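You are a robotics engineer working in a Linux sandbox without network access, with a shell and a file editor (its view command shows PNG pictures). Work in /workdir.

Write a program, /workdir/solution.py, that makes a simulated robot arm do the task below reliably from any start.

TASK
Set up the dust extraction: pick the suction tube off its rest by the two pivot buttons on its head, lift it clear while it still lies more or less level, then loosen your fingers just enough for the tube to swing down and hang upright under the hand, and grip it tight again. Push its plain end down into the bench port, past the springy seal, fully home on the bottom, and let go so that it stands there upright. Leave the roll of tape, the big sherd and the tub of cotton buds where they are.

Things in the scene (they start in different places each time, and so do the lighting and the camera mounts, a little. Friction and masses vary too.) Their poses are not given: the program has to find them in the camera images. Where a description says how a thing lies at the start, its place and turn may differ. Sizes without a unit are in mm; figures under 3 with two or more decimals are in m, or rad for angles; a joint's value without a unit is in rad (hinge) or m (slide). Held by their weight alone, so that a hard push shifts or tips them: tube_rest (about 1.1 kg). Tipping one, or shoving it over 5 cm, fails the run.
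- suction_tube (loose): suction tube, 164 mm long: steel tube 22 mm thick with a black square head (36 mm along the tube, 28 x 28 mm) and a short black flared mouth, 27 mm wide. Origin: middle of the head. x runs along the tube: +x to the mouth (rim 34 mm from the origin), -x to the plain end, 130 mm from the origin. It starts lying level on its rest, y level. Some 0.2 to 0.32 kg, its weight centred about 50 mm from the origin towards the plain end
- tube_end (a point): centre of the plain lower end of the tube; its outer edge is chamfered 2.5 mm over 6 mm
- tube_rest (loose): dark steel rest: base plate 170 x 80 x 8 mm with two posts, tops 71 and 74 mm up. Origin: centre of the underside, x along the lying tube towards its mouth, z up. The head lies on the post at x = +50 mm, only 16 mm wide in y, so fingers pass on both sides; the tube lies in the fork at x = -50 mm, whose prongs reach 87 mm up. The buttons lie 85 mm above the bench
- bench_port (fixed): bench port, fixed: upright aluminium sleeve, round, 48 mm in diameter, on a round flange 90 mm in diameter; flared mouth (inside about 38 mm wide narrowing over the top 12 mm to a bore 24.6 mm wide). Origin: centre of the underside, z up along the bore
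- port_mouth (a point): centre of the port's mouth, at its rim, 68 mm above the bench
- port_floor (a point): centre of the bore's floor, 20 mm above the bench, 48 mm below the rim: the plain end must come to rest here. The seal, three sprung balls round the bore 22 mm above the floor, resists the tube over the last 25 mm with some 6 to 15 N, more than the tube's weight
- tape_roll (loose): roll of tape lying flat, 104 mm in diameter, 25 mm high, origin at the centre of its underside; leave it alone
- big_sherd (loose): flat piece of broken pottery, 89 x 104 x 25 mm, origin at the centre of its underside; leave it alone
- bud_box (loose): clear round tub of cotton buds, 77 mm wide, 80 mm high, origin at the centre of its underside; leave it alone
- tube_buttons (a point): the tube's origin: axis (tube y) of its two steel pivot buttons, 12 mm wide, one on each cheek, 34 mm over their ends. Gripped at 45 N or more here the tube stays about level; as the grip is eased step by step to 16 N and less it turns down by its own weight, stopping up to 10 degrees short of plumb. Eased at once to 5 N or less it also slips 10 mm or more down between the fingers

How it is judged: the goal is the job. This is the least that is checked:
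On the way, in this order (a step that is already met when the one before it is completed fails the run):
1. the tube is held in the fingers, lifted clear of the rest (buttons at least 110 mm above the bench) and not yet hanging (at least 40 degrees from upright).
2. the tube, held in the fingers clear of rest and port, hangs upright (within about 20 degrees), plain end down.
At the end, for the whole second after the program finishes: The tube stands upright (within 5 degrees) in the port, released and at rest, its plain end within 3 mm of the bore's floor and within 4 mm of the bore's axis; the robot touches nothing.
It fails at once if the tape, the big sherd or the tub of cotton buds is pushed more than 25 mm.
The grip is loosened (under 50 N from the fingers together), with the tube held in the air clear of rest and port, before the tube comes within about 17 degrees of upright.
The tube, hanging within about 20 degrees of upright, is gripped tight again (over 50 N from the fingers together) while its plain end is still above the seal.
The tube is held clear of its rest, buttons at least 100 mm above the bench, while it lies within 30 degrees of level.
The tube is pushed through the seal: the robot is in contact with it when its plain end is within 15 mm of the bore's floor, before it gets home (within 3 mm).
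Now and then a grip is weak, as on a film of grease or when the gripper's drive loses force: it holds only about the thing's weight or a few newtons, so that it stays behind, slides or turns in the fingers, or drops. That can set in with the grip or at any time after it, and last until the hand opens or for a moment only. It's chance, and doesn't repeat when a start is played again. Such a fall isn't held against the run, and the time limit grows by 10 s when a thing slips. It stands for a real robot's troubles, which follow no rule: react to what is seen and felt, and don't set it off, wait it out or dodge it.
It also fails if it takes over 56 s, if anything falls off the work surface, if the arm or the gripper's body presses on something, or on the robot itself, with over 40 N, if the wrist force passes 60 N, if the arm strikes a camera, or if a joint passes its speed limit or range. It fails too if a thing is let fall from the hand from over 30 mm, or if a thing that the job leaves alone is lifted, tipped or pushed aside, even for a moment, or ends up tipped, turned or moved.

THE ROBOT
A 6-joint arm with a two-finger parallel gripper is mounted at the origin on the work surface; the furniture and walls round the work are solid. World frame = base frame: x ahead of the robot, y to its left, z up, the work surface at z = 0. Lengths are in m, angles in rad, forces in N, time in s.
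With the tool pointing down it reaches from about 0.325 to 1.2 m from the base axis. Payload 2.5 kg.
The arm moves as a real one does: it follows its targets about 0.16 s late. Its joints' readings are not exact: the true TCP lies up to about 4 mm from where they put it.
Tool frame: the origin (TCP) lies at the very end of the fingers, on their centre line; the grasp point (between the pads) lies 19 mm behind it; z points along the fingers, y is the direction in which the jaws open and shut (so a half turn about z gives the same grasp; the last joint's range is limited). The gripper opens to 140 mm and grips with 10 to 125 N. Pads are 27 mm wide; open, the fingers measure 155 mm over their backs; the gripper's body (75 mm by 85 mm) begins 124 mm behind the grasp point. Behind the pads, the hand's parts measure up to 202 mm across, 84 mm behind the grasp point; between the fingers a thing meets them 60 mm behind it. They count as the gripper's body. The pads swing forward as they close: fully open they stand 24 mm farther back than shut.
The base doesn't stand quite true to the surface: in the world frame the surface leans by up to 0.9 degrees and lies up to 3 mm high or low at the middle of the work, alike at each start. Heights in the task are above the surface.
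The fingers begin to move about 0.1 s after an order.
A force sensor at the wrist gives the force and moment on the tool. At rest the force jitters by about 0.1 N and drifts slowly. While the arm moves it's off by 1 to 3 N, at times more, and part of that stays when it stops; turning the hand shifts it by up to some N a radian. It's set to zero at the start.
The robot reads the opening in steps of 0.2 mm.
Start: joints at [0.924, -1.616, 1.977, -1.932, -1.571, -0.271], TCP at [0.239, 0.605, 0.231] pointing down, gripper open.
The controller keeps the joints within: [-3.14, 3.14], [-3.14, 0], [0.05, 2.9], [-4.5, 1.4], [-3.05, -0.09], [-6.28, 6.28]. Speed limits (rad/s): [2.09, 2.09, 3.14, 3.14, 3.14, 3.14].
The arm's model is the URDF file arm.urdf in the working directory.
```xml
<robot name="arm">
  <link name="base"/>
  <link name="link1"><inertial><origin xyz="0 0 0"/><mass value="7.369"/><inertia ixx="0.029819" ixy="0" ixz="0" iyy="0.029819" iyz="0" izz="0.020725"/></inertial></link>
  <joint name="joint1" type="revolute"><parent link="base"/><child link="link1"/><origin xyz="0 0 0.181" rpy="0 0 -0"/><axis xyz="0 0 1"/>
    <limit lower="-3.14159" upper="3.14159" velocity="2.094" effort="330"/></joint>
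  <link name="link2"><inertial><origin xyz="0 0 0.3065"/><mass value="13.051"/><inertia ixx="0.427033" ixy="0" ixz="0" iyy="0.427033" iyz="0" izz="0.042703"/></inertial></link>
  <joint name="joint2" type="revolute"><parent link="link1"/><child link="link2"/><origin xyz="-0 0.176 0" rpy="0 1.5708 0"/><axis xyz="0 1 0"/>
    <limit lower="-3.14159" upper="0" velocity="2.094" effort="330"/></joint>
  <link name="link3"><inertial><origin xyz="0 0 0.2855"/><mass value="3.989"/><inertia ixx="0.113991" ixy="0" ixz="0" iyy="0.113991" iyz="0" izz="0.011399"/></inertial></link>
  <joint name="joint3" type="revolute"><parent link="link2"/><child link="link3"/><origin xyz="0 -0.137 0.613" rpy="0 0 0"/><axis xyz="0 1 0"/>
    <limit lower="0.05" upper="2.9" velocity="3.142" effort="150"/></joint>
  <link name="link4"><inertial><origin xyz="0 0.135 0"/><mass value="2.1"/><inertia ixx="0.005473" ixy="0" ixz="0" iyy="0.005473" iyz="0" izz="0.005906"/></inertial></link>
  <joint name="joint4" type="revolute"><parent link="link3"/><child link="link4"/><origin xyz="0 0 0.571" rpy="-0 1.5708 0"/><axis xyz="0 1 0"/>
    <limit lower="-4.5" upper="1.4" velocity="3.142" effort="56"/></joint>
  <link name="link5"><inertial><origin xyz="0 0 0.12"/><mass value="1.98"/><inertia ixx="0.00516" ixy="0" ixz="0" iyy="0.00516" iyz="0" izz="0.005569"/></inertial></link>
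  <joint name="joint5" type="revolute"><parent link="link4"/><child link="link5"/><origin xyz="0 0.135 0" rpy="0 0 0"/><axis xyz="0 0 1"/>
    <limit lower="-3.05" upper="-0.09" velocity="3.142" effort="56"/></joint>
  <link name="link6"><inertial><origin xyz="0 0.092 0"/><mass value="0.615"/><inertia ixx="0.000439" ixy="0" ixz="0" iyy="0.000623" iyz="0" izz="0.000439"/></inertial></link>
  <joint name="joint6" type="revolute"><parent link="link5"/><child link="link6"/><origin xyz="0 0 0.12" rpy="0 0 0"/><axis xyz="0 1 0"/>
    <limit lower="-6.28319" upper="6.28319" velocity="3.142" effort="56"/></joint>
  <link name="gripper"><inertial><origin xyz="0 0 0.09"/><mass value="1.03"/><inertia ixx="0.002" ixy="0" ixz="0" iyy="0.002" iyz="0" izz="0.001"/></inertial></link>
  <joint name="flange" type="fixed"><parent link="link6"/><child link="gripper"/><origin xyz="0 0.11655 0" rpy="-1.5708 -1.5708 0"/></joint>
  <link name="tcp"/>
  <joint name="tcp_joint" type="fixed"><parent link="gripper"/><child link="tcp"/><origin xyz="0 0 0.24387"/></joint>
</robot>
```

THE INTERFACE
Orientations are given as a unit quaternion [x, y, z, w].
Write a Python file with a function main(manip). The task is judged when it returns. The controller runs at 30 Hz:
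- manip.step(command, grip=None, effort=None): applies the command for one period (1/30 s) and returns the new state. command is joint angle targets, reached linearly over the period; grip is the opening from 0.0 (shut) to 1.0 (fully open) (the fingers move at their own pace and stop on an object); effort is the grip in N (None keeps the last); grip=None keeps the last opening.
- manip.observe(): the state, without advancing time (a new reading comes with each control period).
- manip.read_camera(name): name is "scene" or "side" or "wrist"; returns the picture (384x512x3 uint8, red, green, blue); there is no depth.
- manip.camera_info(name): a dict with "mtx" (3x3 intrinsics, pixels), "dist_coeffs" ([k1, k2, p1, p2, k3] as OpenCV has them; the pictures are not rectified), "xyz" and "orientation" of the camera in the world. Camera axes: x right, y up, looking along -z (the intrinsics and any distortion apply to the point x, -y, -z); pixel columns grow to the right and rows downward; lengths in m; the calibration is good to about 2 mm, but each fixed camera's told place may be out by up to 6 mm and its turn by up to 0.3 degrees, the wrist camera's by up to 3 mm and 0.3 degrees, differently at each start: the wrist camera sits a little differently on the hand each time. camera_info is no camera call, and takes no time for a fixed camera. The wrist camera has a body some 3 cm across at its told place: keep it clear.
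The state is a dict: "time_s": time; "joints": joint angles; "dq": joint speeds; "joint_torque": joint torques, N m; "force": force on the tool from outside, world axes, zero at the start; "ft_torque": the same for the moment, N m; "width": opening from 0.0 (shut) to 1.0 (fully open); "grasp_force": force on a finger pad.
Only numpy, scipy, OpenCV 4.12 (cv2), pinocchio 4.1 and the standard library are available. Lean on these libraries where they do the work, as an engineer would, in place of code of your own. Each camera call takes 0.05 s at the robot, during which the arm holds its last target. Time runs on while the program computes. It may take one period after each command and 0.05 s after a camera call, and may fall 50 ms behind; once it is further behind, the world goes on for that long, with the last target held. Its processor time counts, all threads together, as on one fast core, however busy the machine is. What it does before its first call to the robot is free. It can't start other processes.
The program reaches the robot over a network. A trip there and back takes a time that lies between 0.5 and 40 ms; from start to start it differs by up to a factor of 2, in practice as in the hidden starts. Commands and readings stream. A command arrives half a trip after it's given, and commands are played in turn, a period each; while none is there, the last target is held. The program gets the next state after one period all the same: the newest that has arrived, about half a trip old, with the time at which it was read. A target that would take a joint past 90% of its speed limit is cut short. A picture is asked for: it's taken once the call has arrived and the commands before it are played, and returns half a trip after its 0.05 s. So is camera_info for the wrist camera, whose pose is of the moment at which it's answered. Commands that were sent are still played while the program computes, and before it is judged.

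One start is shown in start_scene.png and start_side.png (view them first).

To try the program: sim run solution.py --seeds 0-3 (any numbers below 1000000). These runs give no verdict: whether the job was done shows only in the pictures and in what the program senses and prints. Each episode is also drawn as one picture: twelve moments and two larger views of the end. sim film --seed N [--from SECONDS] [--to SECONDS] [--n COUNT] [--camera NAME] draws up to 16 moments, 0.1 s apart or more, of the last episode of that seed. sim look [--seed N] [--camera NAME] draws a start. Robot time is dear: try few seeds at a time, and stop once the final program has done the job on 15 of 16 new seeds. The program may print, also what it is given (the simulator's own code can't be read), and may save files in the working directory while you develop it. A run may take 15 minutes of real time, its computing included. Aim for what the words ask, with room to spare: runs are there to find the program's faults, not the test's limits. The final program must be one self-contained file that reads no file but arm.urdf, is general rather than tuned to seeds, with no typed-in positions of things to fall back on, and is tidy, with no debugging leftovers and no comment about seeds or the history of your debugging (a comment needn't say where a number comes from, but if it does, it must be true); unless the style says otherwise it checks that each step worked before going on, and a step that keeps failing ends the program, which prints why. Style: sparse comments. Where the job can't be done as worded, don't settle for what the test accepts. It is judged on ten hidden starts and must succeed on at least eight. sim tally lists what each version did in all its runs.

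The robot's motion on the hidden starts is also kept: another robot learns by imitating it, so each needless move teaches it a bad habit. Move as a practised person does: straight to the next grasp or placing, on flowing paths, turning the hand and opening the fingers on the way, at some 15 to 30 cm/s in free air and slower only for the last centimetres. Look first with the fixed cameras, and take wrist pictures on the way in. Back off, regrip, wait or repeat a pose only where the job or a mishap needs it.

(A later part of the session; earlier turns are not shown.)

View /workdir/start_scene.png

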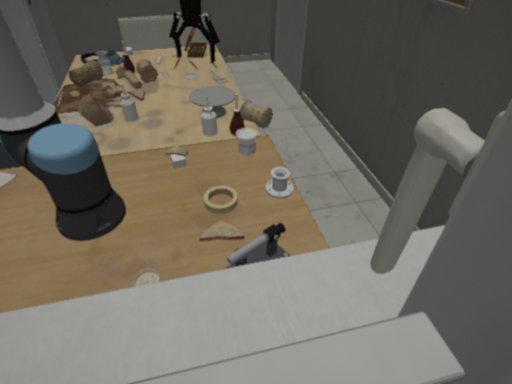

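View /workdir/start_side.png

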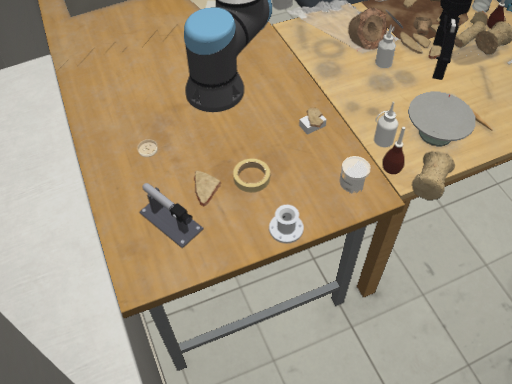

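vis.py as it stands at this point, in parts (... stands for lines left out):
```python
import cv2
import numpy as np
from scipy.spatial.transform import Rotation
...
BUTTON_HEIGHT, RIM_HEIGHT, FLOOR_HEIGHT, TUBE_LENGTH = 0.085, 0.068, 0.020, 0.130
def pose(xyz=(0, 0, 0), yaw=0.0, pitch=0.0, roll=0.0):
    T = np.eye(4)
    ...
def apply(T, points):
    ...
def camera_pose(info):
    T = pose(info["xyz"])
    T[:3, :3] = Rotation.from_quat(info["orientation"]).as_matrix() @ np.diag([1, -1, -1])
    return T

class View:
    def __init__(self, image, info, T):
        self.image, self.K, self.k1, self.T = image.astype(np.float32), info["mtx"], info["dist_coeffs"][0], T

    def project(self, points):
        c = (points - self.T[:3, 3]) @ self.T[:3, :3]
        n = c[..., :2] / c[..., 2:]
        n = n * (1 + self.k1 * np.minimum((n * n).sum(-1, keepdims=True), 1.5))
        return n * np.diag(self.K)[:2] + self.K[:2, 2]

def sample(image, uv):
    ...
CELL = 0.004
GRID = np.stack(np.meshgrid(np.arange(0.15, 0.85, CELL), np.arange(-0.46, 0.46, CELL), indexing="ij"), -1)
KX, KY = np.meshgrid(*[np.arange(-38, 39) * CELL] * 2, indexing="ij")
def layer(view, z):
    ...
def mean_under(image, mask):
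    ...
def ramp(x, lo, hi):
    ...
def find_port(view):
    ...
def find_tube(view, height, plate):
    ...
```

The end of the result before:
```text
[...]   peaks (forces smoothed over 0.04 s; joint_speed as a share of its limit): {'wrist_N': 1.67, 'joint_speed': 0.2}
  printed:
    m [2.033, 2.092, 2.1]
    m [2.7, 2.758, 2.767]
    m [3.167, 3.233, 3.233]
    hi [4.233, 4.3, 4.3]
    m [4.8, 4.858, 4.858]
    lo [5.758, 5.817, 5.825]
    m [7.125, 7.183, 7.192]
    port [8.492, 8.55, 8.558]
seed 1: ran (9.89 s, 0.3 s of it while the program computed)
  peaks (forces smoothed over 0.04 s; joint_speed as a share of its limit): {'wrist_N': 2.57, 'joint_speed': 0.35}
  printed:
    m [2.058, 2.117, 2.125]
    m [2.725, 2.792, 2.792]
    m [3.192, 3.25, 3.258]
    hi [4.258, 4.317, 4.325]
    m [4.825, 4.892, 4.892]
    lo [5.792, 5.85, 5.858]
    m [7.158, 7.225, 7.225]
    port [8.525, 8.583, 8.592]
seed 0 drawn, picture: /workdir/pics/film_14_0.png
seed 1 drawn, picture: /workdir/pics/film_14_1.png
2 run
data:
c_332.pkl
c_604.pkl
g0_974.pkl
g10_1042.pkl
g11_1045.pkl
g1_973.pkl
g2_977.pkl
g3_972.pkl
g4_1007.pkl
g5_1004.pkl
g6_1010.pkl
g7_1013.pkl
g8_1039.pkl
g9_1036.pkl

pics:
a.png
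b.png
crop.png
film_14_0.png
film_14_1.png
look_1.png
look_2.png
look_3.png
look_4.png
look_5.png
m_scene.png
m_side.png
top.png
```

```bash
cd /workdir; cat > s1.py <<'E'
import pickle,cv2,numpy as np
o=[]
for f in ('c_604','c_332'):
    d=pickle.load(open(f'data/{f}.pkl','rb'));s=[x['im'] for x in d['shots']]
    o+=[np.hstack(s[:4]),np.hstack(s[4:])]
cv2.imwrite('pics/a.png',np.vstack(o)[:,:,::-1])
cv2.imwrite('pics/b.png',np.hstack([cv2.resize(s[k][100:384,140:380],None,fx=4,fy=4,interpolation=cv2.INTER_CUBIC) for k in (3,7)])[:,:,::-1])
E
python s1.py
```

View /workdir/pics/a.png

View /workdir/pics/b.png

View /workdir/pics/film_14_1.png

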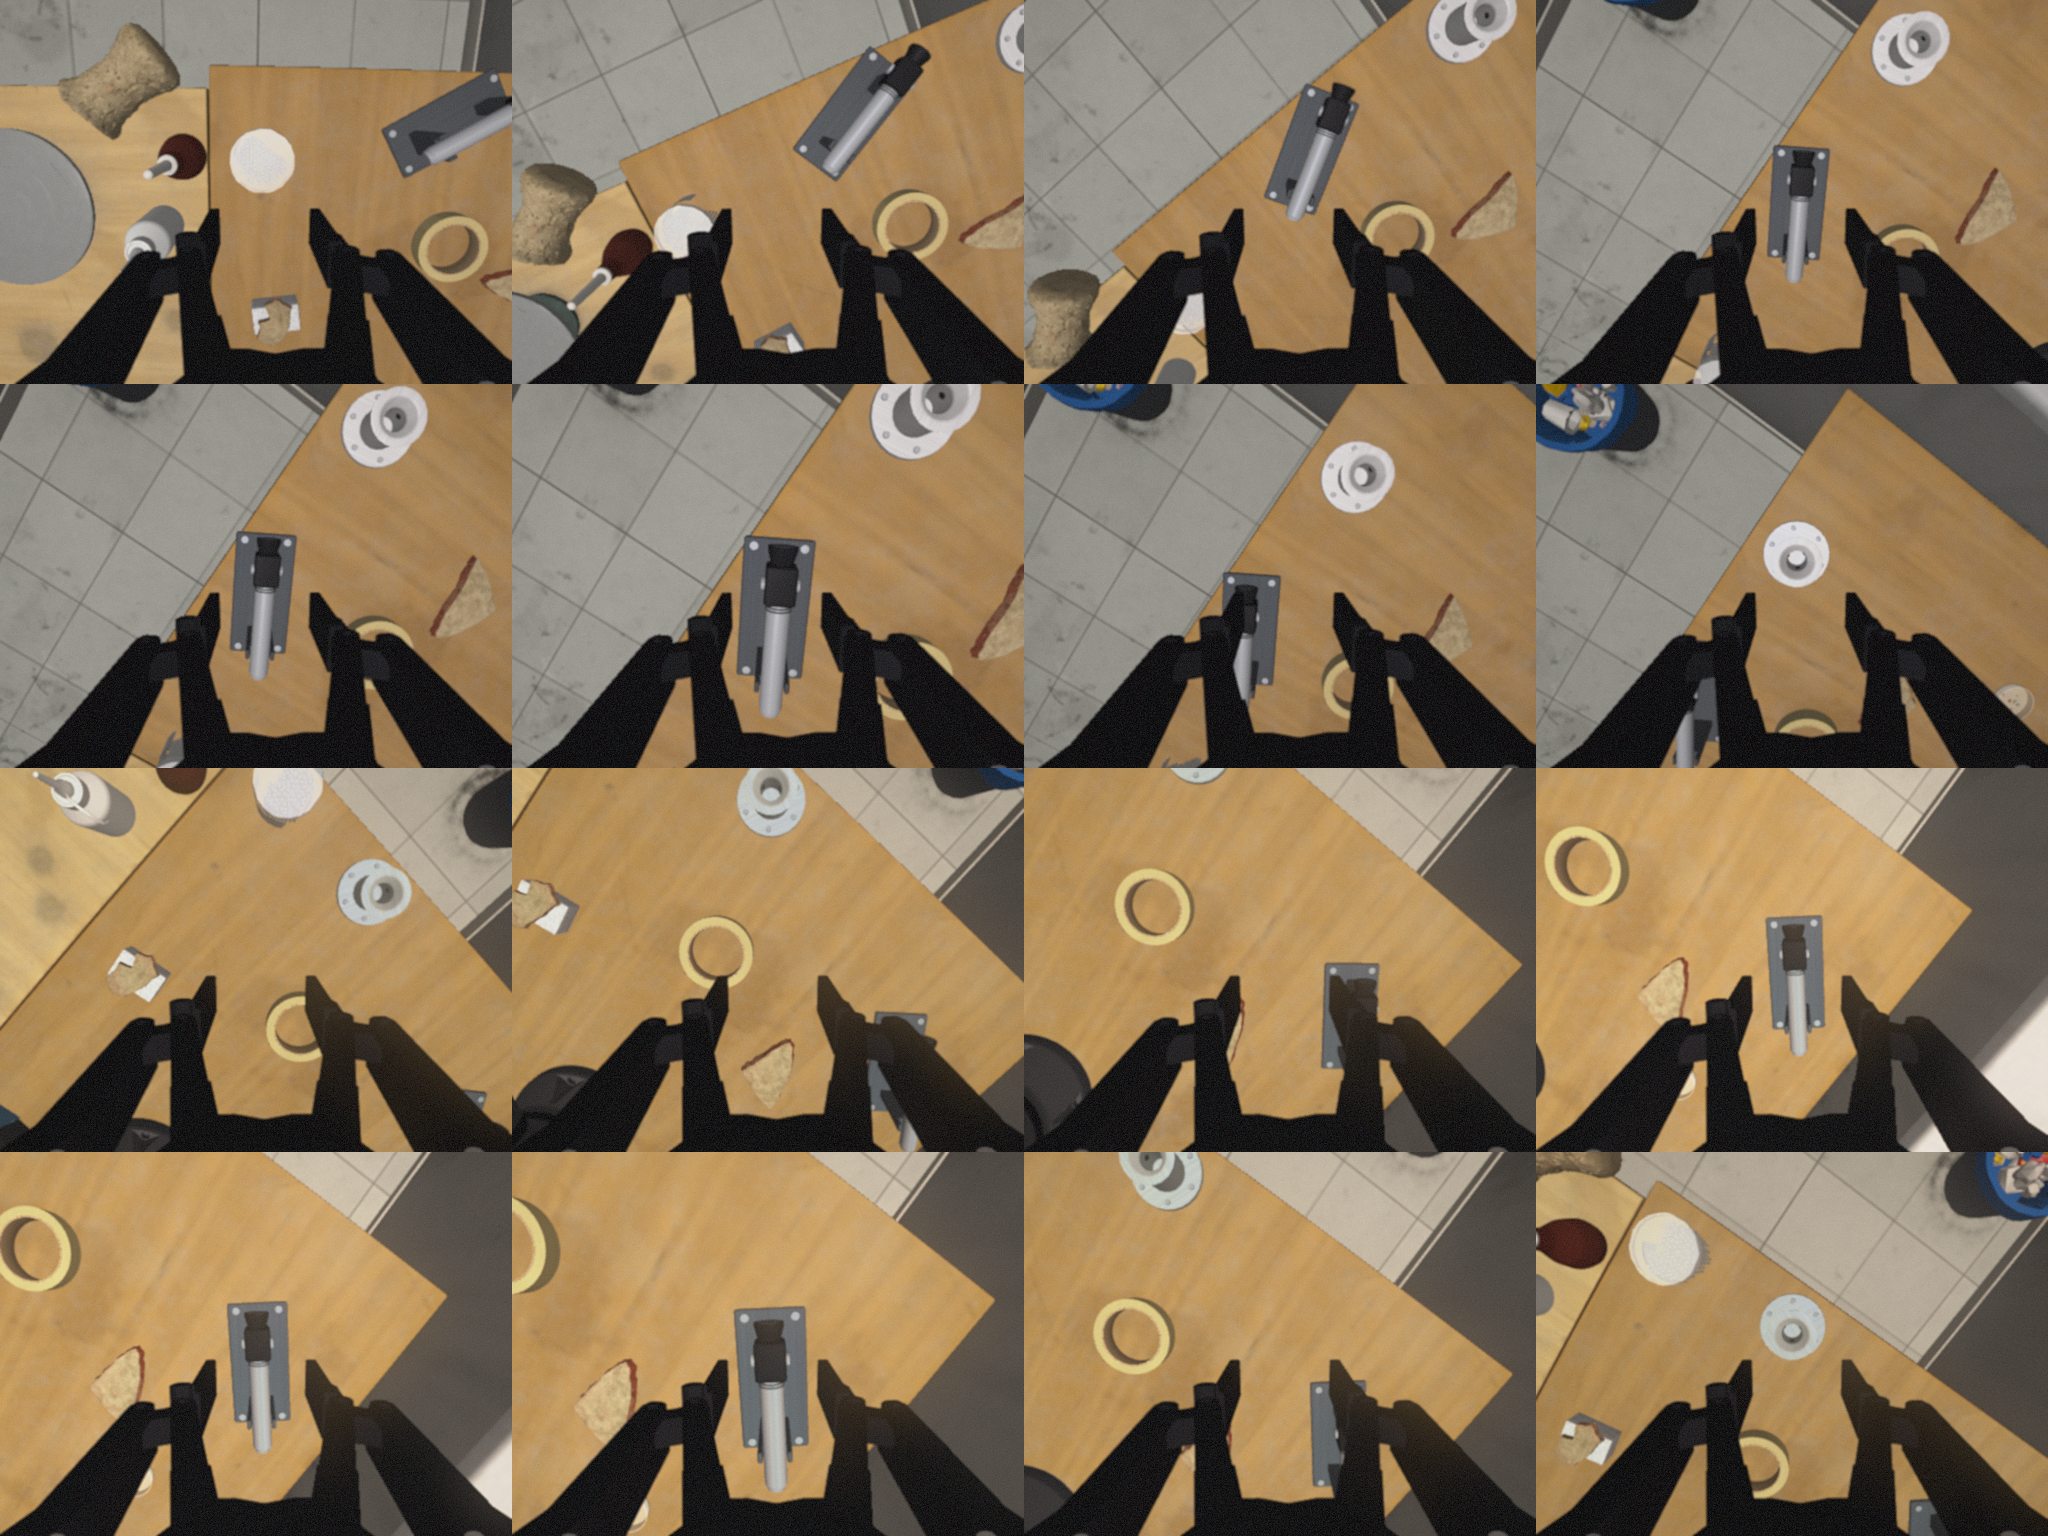

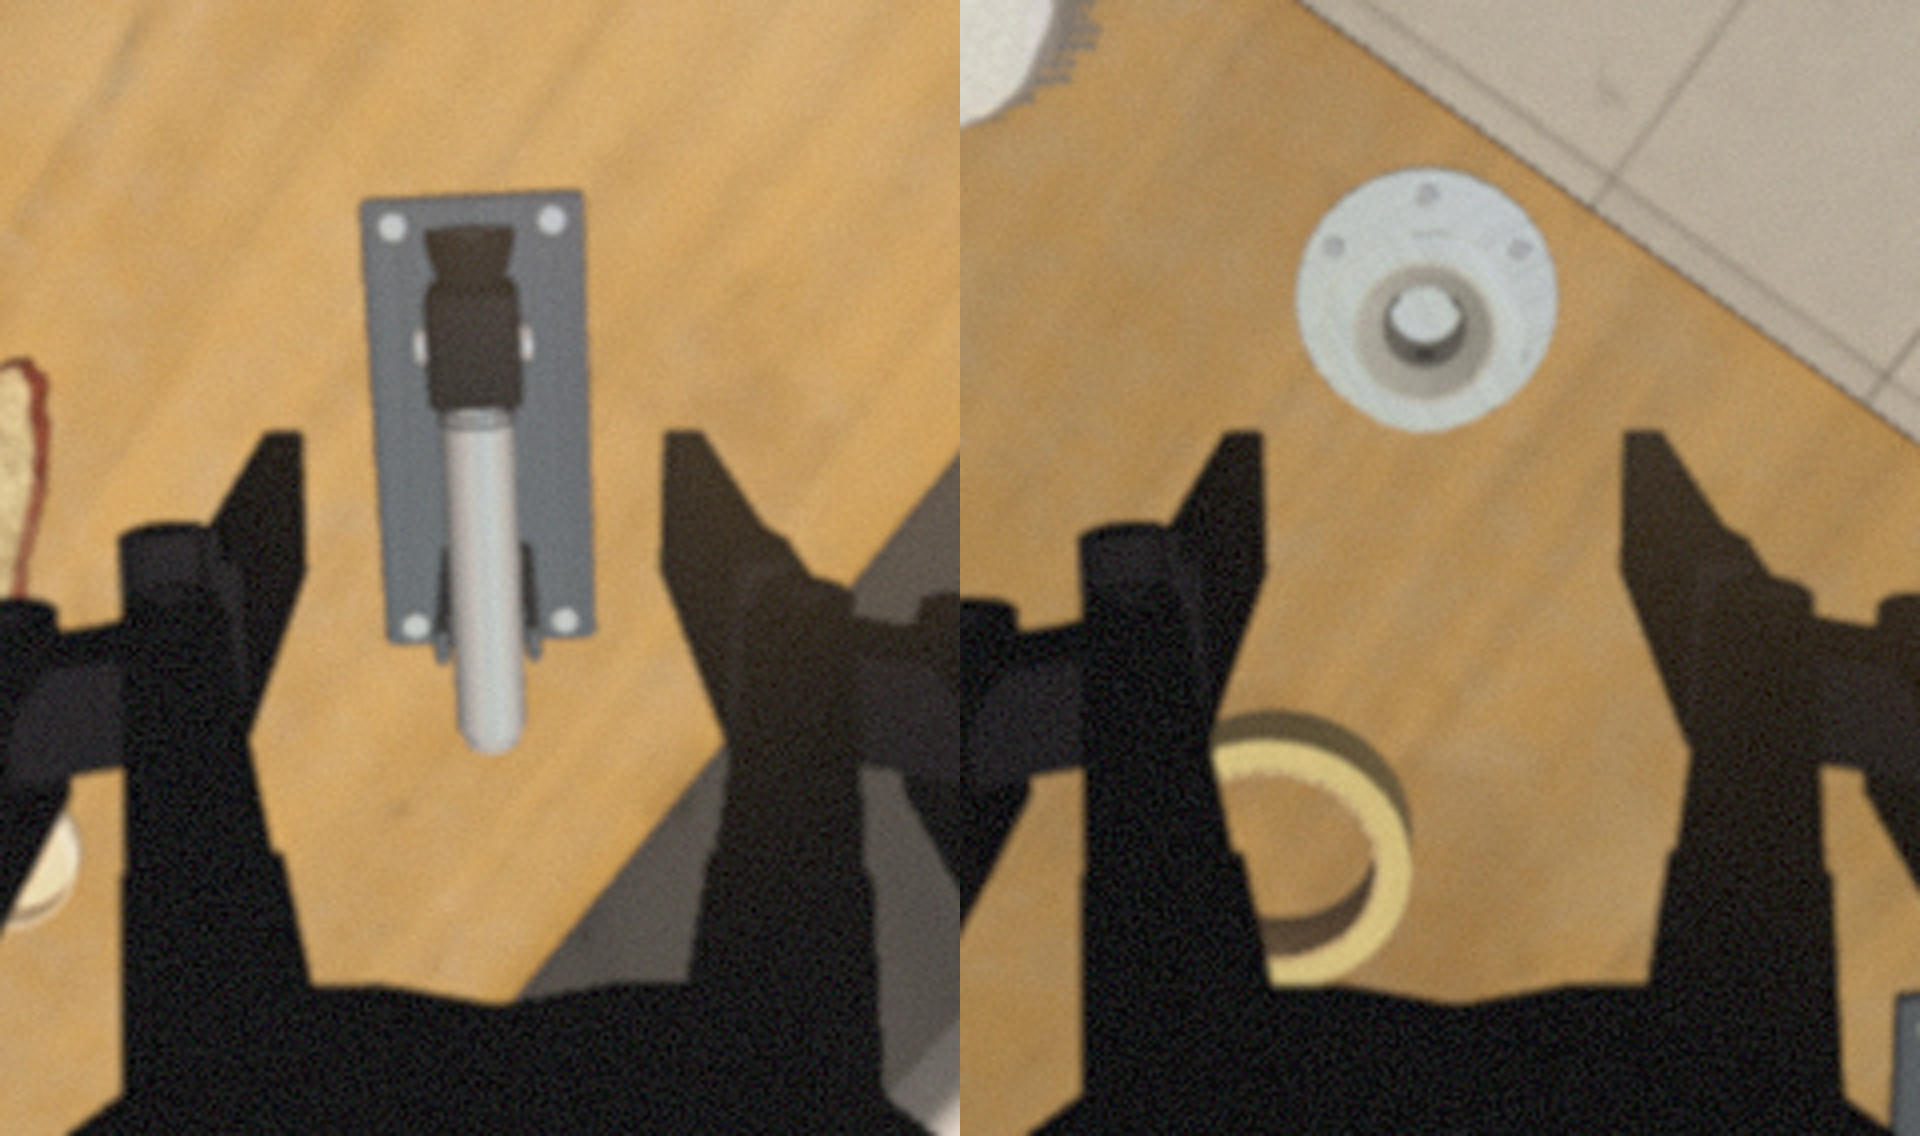

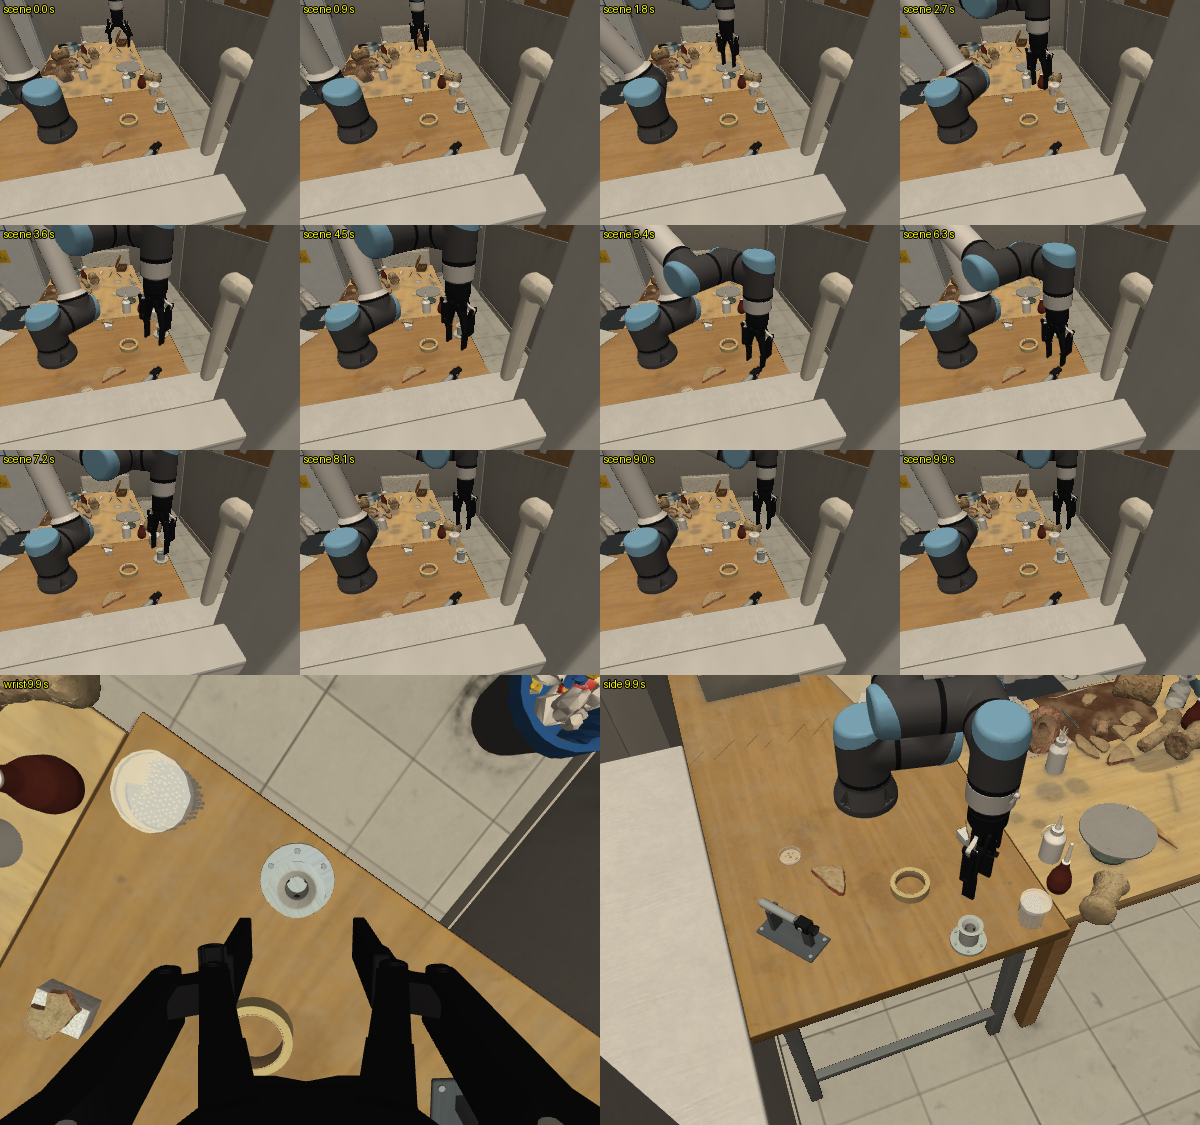

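```bash
cd /workdir; cat > fit.py <<'E'

class Solid:
    """A convex part: its faces as half-spaces, and the edges that a camera sees."""

    def hides(self, points, eye):
        n, d = self.planes[:, :3], self.planes[:, 3] - 4e-4
        gap, rate = d - points @ n.T, (eye - points) @ n.T
        t = gap / np.where(np.abs(rate) < 1e-9, 1e-9, rate)
        return np.where(rate < -1e-9, t, 0).max(1).clip(0) < np.where(rate > -1e-9, t, 1).min(1)


def segment(a, b, spacing=0.003):
    a, b = np.array(a, float), np.array(b, float)
    n = max(2, int(np.linalg.norm(b - a) / spacing))
    return np.hstack([a + np.outer((np.arange(n) + 0.5) / n, b - a), np.tile((b - a) / np.linalg.norm(b - a), (n, 1))])


def circle(centre, u, v, radius, spacing=0.003):
    a = np.linspace(0, 2 * np.pi, int(2 * np.pi * radius / spacing), endpoint=False)[:, None]
    return np.hstack([centre + radius * (np.cos(a) * u + np.sin(a) * v), np.cos(a) * v - np.sin(a) * u])


class Box(Solid):
    def __init__(self, centre, size):
        self.centre, self.half = np.array(centre, float), np.array(size) / 2
        n = np.vstack([np.eye(3), -np.eye(3)])
        self.planes = np.c_[n, n @ self.centre + np.tile(self.half, 2)]

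    def outline(self, eye):
        front = self.planes[:, :3] @ eye > self.planes[:, 3]
        edges = []
        for i in np.flatnonzero(front):
            for j in np.flatnonzero(~front):
                if i % 3 != j % 3:
                    mid = self.centre + (self.planes[i, :3] + self.planes[j, :3]) * self.half
                    along = np.cross(self.planes[i, :3], self.planes[j, :3]) * self.half
                    edges.append(segment(mid - along, mid + along))
        return np.vstack(edges)


class Cone(Solid):
    def __init__(self, axis, a, b, ra, rb):
        self.w, self.u, self.v = np.roll(np.eye(3), -axis, 0)
        self.a, self.b, self.ra, self.rb = a, b, ra, rb
        self.slope = (rb - ra) / (b - a)
        t = np.linspace(0, 2 * np.pi, 16, endpoint=False)[:, None]
        n = np.cos(t) * self.u + np.sin(t) * self.v - self.slope * self.w
        self.planes = np.vstack([np.c_[n, np.full(16, 0.98 * ra - self.slope * a)], np.r_[self.w, b], np.r_[-self.w, -a]])

    def outline(self, eye):
        edges = []
        for h, r, cap_seen in ((self.a, self.ra, eye @ self.w < self.a), (self.b, self.rb, eye @ self.w > self.b)):
            ring = circle(h * self.w, self.u, self.v, r)
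            normal = (ring[:, :3] - h * self.w) / r - self.slope * self.w
            edges.append(ring[(((eye - ring[:, :3]) * normal).sum(1) > 0) != cap_seen])
        reach = (self.ra + self.slope * (eye @ self.w - self.a)) / np.hypot(eye @ self.u, eye @ self.v)
        if abs(reach) < 1:
            for t in np.arctan2(eye @ self.v, eye @ self.u) + np.array([-1, 1]) * np.arccos(reach):
                out = np.cos(t) * self.u + np.sin(t) * self.v
                edges.append(segment(self.a * self.w + self.ra * out, self.b * self.w + self.rb * out))
        return np.vstack(edges)


class Ring:
    def __init__(self, z, radius, through=None):
        self.points, self.through = circle(np.array([0, 0, z]), *np.eye(3)[:2], radius), through

    def outline(self, eye):
        return self.points

    def hides(self, points, eye):
        return np.zeros(len(points), bool)


TUBE = [Box((0, 0, 0), (0.036, 0.028, 0.028)), Cone(0, -0.124, -0.018, 0.011, 0.011),
        Cone(0, -0.130, -0.124, 0.0085, 0.011), Cone(0, 0.018, 0.034, 0.011, 0.0135)]
TUBE_ON_REST = TUBE + [Box((-0.05, 0, 0.004 - BUTTON_HEIGHT), (0.170, 0.080, 0.008))]
PORT = [Cone(2, 0, 0.006, 0.045, 0.045), Cone(2, 0.006, 0.06, 0.024, 0.024), Cone(2, 0.060, RIM_HEIGHT, 0.028, 0.028), Ring(RIM_HEIGHT, 0.019)]


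def visible_edges(parts, T, view):
    eye = apply(np.linalg.inv(T), view.T[:3, 3])
    edges = [part.outline(eye) for part in parts]
    owner = np.repeat(np.arange(len(parts)), [len(e) for e in edges])
    edges = np.vstack(edges)
    seen = np.ones(len(edges), bool)
    for k, part in enumerate(parts):
        seen &= ~part.hides(edges[:, :3], eye) | (owner == k)
    return edges[seen]
E
cat > t2.py <<'E'
exec(open('vis.py').read());exec(open('fit.py').read())
import pickle
np.set_printoptions(precision=4,suppress=True)
d=pickle.load(open('data/c_332.pkl','rb'))
def ray(ci,uv):
    n=cv2.undistortPoints(np.array([[uv]],float),ci['mtx'],ci['dist_coeffs'])[0,0]
    return camera_pose(ci)[:3,:3]@np.r_[n,1]
def white_edge(im,rows,x0,x1,left):
    pts=[]
    for r in rows:
        g=im[r,x0:x1].astype(float)[:,2];dg=g[4:]-g[:-4]
        pts.append((x0+2+(dg.argmin() if left else dg.argmax()),r))
    return pts
c1=d['side'][1];c2=d['shots'][3]['ci']
p1=white_edge(d['side'][0],(120,280),20,150,True);p2=white_edge(d['shots'][3]['im'],(250,290),400,512,False);print(p1,p2)
n1=np.cross(*[ray(c1,p) for p in p1]);n2=np.cross(*[ray(c2,p) for p in p2])
for x in (.4,.5,.6):
    print(x,np.linalg.solve([n1[1:],n2[1:]],[n1@c1['xyz']-n1[0]*x,n2@c2['xyz']-n2[0]*x]))
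l=d['log'];print(np.diff([s['time_s'] for s in l]).round(3)[40:120])
s=d['shots'][0];d2=pickle.load(open('data/c_604.pkl','rb'))
cv2.imwrite('pics/b.png',np.hstack([cv2.resize(x,None,fx=8,fy=8,interpolation=cv2.INTER_CUBIC) for x in (s['im'][70:180,320:430],d2['shots'][4]['im'][0:110,330:440])])[:,:,::-1])
E
python t2.py
```

View /workdir/pics/b.png

```text
[(np.int64(74), 120), (np.int64(109), 280)] [(np.int64(492), 250), (np.int64(455), 290)]
0.4 [-0.3623  0.2287]
0.5 [-0.3356  0.2306]
0.6 [-0.3089  0.2325]
[0.033 0.033 0.033 0.033 0.033 0.033 0.033 0.033 0.033 0.033 0.1   0.033
 0.033 0.033 0.033 0.033 0.033 0.033 0.033 0.033 0.033 0.033 0.033 0.033
 0.033 0.033 0.033 0.033 0.1   0.033 0.033 0.033 0.033 0.033 0.033 0.033
 0.033 0.033 0.033 0.033 0.1   0.033 0.033 0.033 0.033 0.033 0.033 0.033
 0.033 0.033 0.033 0.033 0.033 0.033 0.033 0.033 0.033 0.033 0.033 0.033
 0.033 0.033 0.033 0.033 0.033 0.033 0.033 0.033 0.033 0.033 0.1   0.033
 0.033 0.033 0.033 0.033 0.033 0.033 0.033 0.033]
```

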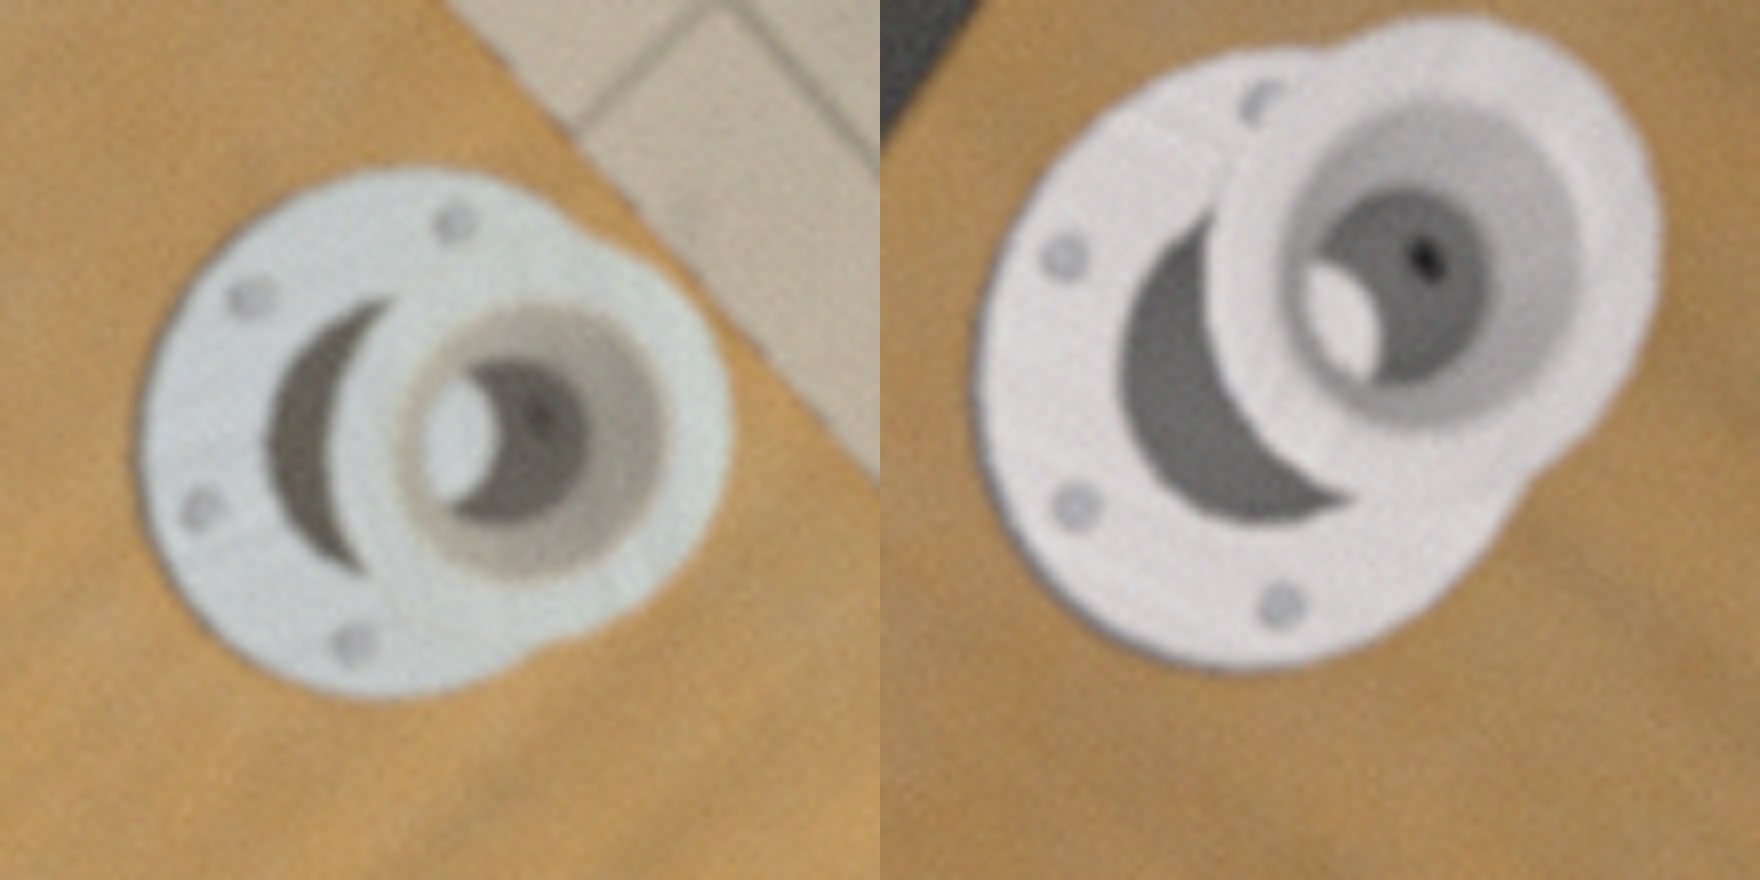

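```bash
cd /workdir; cat >> fit.py <<'E'


def nudge(T, x):
    """T shifted by x[:3] and turned by x[3:], both in its own axes."""
    D = pose(x[:3])
    D[:3, :3] = cv2.Rodrigues(np.array(x[3:], float))[0]
    return T @ D


def image_edges(parts, T, view):
    edges = visible_edges(parts, T, view)
    uv = view.project(apply(T, edges[:, :3]))
    along = view.project(apply(T, edges[:, :3] + 1e-4 * edges[:, 3:])) - uv
    normal = along[:, ::-1] * [1, -1] / (np.linalg.norm(along, axis=1, keepdims=True) + 1e-12)
    keep = view.shows(uv)
    return edges[keep, :3], uv[keep], normal[keep], keep.mean()


def contrast(view, uv, normal, reach):
    """Colour change across each edge point, at whole-pixel offsets up to `reach`."""
    offsets = np.arange(-reach - 1, reach + 2)
    profile = sample(view.image, uv[:, None] + offsets[:, None] * normal[:, None])
    return np.linalg.norm(profile[:, 2:] - profile[:, :-2], axis=2)


def fit(parts, T, view, sigma, reach=6):
    """Fit a model's pose to the edges in a picture; sigma is the doubt of each of its six freedoms.
    Returns the pose, the share of shown edges that were met, and the share of edges shown."""
    sigma, x = np.array(sigma, float), np.zeros(6)
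    free = np.flatnonzero(sigma)
    for k, span in enumerate((reach, 4, 3, 2, 2)):
        points, uv, normal, shown = image_edges(parts, nudge(T, x), view)
        if len(points) < 12:
            return T, 0.0, 0.0
        J = np.stack([((view.project(apply(nudge(T, x + 1e-5 * np.eye(6)[i]), points)) - uv) * normal).sum(1)
                      for i in free], 1) / 1e-5
        rows = np.arange(len(points))
        strength = contrast(view, uv, normal, span + 1)
        expected = np.zeros(len(points))
        if k == 0:
            shifts = np.mgrid[-span:span + 1, -span:span + 1].reshape(2, -1).T
            moved = shifts[np.hypot(*shifts.T) <= span] @ normal.T
            votes = np.sqrt(np.minimum(strength, 80))[rows, np.rint(moved).astype(int) + span + 1].sum(1)
            expected = moved[votes.argmax()]
        offsets = np.arange(-span, span + 1)
        peak = (strength[:, 1:-1] >= strength[:, :-2]) & (strength[:, 1:-1] >= strength[:, 2:])
        merit = peak * strength[:, 1:-1] * np.exp(-0.5 * ((offsets - expected[:, None]) / min(span, 2.5)) ** 2)
        best = merit.argmax(1)
        a, b, c = (strength[rows, best + i] for i in range(3))
        error = offsets[best] + np.clip(0.5 * (a - c) / (a - 2 * b + c - 1e-6), -0.5, 0.5)
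        trust = ramp(b, 8, 25) * peak[rows, best]
        residual, prior = error - expected, np.diag(1 / sigma[free] ** 2)
        for _ in range(4):
            w = 0.3 * trust / (1 + (residual / (1.5 if k < 2 else 0.6)) ** 2)
            dx = np.linalg.solve(J.T @ (w[:, None] * J) + prior, J.T @ (w * error) - prior @ x[free])
            residual = error - J @ dx
        x[free] += dx
    return nudge(T, x), float(np.mean((np.abs(residual) < 1) & (trust > 0.3))), shown
E
python - <<'E'
s=open('/workdir/vis.py').read()
s=s.replace('''    def project(self''','''    def shows(self, uv):
        return (uv > 4).all(1) & (uv < np.array(self.image.shape[1::-1]) - 5).all(1)

    def project(self''')
open('/workdir/vis.py','w').write(s)
E
cat > t3.py <<'E'
exec(open('vis.py').read());exec(open('fit.py').read());exec(open('mot.py').read())
import pickle,time
np.set_printoptions(precision=1,suppress=True)
class M:
    def observe(s): return {'joints':np.array([0.924, -1.616, 1.977, -1.932, -1.571, -0.271])}
arm=Arm(M(),pin.buildModelFromUrdf('arm.urdf'))
def draw(v,parts,T,z=5,h=70):
    _,uv,_,_=image_edges(parts,T,v);c=np.clip(uv.mean(0).astype(int)-h,0,[512-2*h,384-2*h])
    im=cv2.resize(v.image[c[1]:c[1]+2*h,c[0]:c[0]+2*h].astype('u1'),None,fx=z,fy=z,interpolation=cv2.INTER_CUBIC)
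    for p in uv: cv2.circle(im,tuple(((p-c+.5)*z-.5).round().astype(int).tolist()),1,(255,0,0),-1)
    return im
def desc(T): return '%s yaw %.1f'%(T[:3,3]*1000,np.degrees(np.arctan2(T[1,0],T[0,0])))
if __name__=='__main__':
  out=[]
  for f in ('c_604','c_332'):
    d=pickle.load(open(f'data/{f}.pkl','rb'))
    sv=View(*d['side'],camera_pose(d['side'][1]))
    T0,a,_=fit(TUBE_ON_REST,d['T'],sv,[.01,.01,0,0,0,.1],4);P0,b,_=fit(PORT,d['P'],sv,[.01,.01,0,0,0,0],4)
    print('side',desc(T0),a,desc(P0),b)
    s=d['shots'][3];mount=np.linalg.inv(arm.fk(s['s'][2]['joints']))@camera_pose(s['ci'])
    S=sorted(d['log']+[x for s in d['shots'] for x in s['s']],key=lambda s:s['time_s']);ts=[s['time_s'] for s in S];Q=np.array([s['joints'] for s in S])
    for k,s in enumerate(d['shots']):
      for lag in (0,.05):
        t=s['s'][1]['time_s']-lag
        v=View(s['im'],s['ci'],arm.fk(np.array([np.interp(t,ts,q) for q in Q.T]))@mount)
        t0=time.time()
        T,a,sa=fit(TUBE_ON_REST,T0,v,[.01,.01,.005,0,0,.05],10);t1=time.time();P,b,sb=fit(PORT,P0,v,[.01,.01,.005,0,0,0],10)
        print(k,s['tag'],lag,desc(T),'%.2f %.2f |'%(a,sa),desc(P),'%.2f %.2f'%(b,sb),'%.3f %.3f'%(t1-t0,time.time()-t1))
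      if k==3: out.append(draw(v,TUBE_ON_REST,T))
      if k in (7,4 if f=='c_604' else 0): out.append(draw(v,PORT,P,10,35))
  cv2.imwrite('pics/a.png',np.vstack([np.hstack(out[:3]),np.hstack(out[3:])])[:,:,::-1])
E
python t3.py
```

View /workdir/pics/a.png

```text
side [575.8 100.3  85. ] yaw -44.3 0.8343949044585988 [ 607.  -110.1    0. ] yaw 0.0 0.8266666666666667
0 m 0 [573.1  80.8  81.1] yaw -46.4 0.72 0.73 | [ 607.  -110.1    0. ] yaw 0.0 0.00 0.00 0.014 0.001
0 m 0.05 [576.2  95.7  80.7] yaw -44.5 0.73 0.73 | [ 607.  -110.1    0. ] yaw 0.0 0.00 0.00 0.014 0.001
1 m 0 [576.7  86.   80.8] yaw -46.2 0.65 1.00 | [ 618.  -111.3    0.8] yaw 0.0 0.30 0.28 0.015 0.009
1 m 0.05 [576.3  98.3  81.8] yaw -44.3 0.67 1.00 | [ 612.2 -118.2    1.2] yaw 0.0 0.85 0.17 0.014 0.007
2 m 0 [577.6  90.1  81.4] yaw -46.4 0.62 1.00 | [ 611.7 -105.4   -1.3] yaw 0.0 0.22 0.78 0.015 0.009
2 m 0.05 [578.5  96.4  83.2] yaw -44.6 0.68 1.00 | [ 610.9 -118.8   -2.9] yaw 0.0 0.68 0.72 0.014 0.008
3 hi 0 [576.8  99.7  81.6] yaw -44.3 0.85 1.00 | [ 611.4 -114.3    0.1] yaw 0.0 0.64 1.00 0.014 0.009
3 hi 0.05 [576.8  99.7  81.6] yaw -44.3 0.85 1.00 | [ 611.4 -114.3    0.2] yaw 0.0 0.65 1.00 0.016 0.008
4 m 0 [576.7  99.5  73.1] yaw -44.3 0.82 1.00 | [ 611.2 -113.2   -7.3] yaw 0.0 0.64 0.97 0.016 0.009
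4 m 0.05 [576.6  99.7  81.5] yaw -44.3 0.83 1.00 | [ 611.1 -114.4   -0.4] yaw 0.0 0.65 0.97 0.015 0.009
5 lo 0 [576.4  99.5  82.2] yaw -44.4 0.83 1.00 | [ 610.9 -115.8   -1.8] yaw 0.0 0.68 0.68 0.015 0.008
5 lo 0.05 [576.4  99.5  82.2] yaw -44.4 0.83 1.00 | [ 610.9 -115.8   -1.8] yaw 0.0 0.68 0.68 0.014 0.008
6 m 0 [577.9  91.3  82.4] yaw -44.3 0.64 1.00 | [ 612.7 -122.3    2.4] yaw 0.0 0.61 1.00 0.013 0.009
6 m 0.05 [576.7 100.8  82.5] yaw -44.3 0.64 1.00 | [ 611.5 -112.9    2.2] yaw 0.0 0.61 1.00 0.015 0.009
7 port 0 [578.9  99.8  84.6] yaw -44.5 0.47 0.88 | [ 611.4 -110.7    1.6] yaw 0.0 0.53 1.00 0.013 0.009
7 port 0.05 [578.9  99.6  84.8] yaw -44.5 0.48 0.88 | [ 611.4 -110.7    1.6] yaw 0.0 0.53 1.00 0.013 0.009
side [ 508.3 -169.7   85. ] yaw 51.9 0.8047138047138047 [534.6 213.6   0. ] yaw 0.0 0.8193832599118943
0 m 0 [ 498.2 -173.7   84.6] yaw 50.4 0.31 0.46 | [540.1 199.1  -1.5] yaw 0.0 0.66 1.00 0.015 0.010
0 m 0.05 [ 504.3 -168.6   84.6] yaw 52.8 0.42 0.43 | [535.4 214.2  -1.9] yaw 0.0 0.67 1.00 0.013 0.007
1 m 0 [ 509.9 -184.9   84.2] yaw 52.2 0.42 0.96 | [541.3 200.3  -1.9] yaw 0.0 0.61 0.83 0.014 0.009
1 m 0.05 [ 506.7 -171.4   82.6] yaw 52.4 0.43 0.96 | [535.5 215.   -1.9] yaw 0.0 0.60 0.83 0.014 0.009
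2 m 0 [ 510.3 -182.2   81.1] yaw 52.4 0.47 1.00 | [540.4 206.1  -0.7] yaw 0.0 1.00 0.10 0.014 0.007
2 m 0.05 [ 506.  -168.1   80.5] yaw 52.7 0.49 1.00 | [534.1 219.8   0.6] yaw 0.0 1.00 0.10 0.013 0.007
3 hi 0 [ 505.7 -167.1   83.1] yaw 52.5 0.65 1.00 | [534.6 213.6   0. ] yaw 0.0 0.00 0.00 0.015 0.001
3 hi 0.05 [ 505.7 -167.1   83.1] yaw 52.5 0.65 1.00 | [534.6 213.6   0. ] yaw 0.0 0.00 0.00 0.016 0.002
4 m 0 [ 506.4 -166.    76.2] yaw 52.5 0.69 1.00 | [534.6 213.6   0. ] yaw 0.0 0.00 0.00 0.018 0.001
4 m 0.05 [ 505.9 -166.7   82. ] yaw 52.5 0.69 1.00 | [534.6 213.6   0. ] yaw 0.0 0.00 0.00 0.014 0.001
5 lo 0 [ 506.  -166.9   83.1] yaw 52.6 0.63 1.00 | [534.6 213.6   0. ] yaw 0.0 0.00 0.00 0.016 0.001
5 lo 0.05 [ 506.  -166.9   83.1] yaw 52.6 0.63 1.00 | [534.6 213.6   0. ] yaw 0.0 0.00 0.00 0.014 0.001
6 m 0 [ 497.2 -161.    86.2] yaw 52.5 0.44 0.94 | [528.2 210.9  -1. ] yaw 0.0 0.20 0.92 0.015 0.008
6 m 0.05 [ 506.  -165.2   81.3] yaw 52.5 0.48 1.00 | [533.2 222.8  -3. ] yaw 0.0 0.68 0.63 0.015 0.008
7 port 0 [ 505.8 -168.8   84.9] yaw 52.6 0.60 0.22 | [532.5 215.8   1.1] yaw 0.0 0.62 1.00 0.012 0.009
7 port 0.05 [ 505.9 -168.8   85. ] yaw 52.6 0.60 0.22 | [532.5 215.8   1.1] yaw 0.0 0.62 1.00 0.011 0.008
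```

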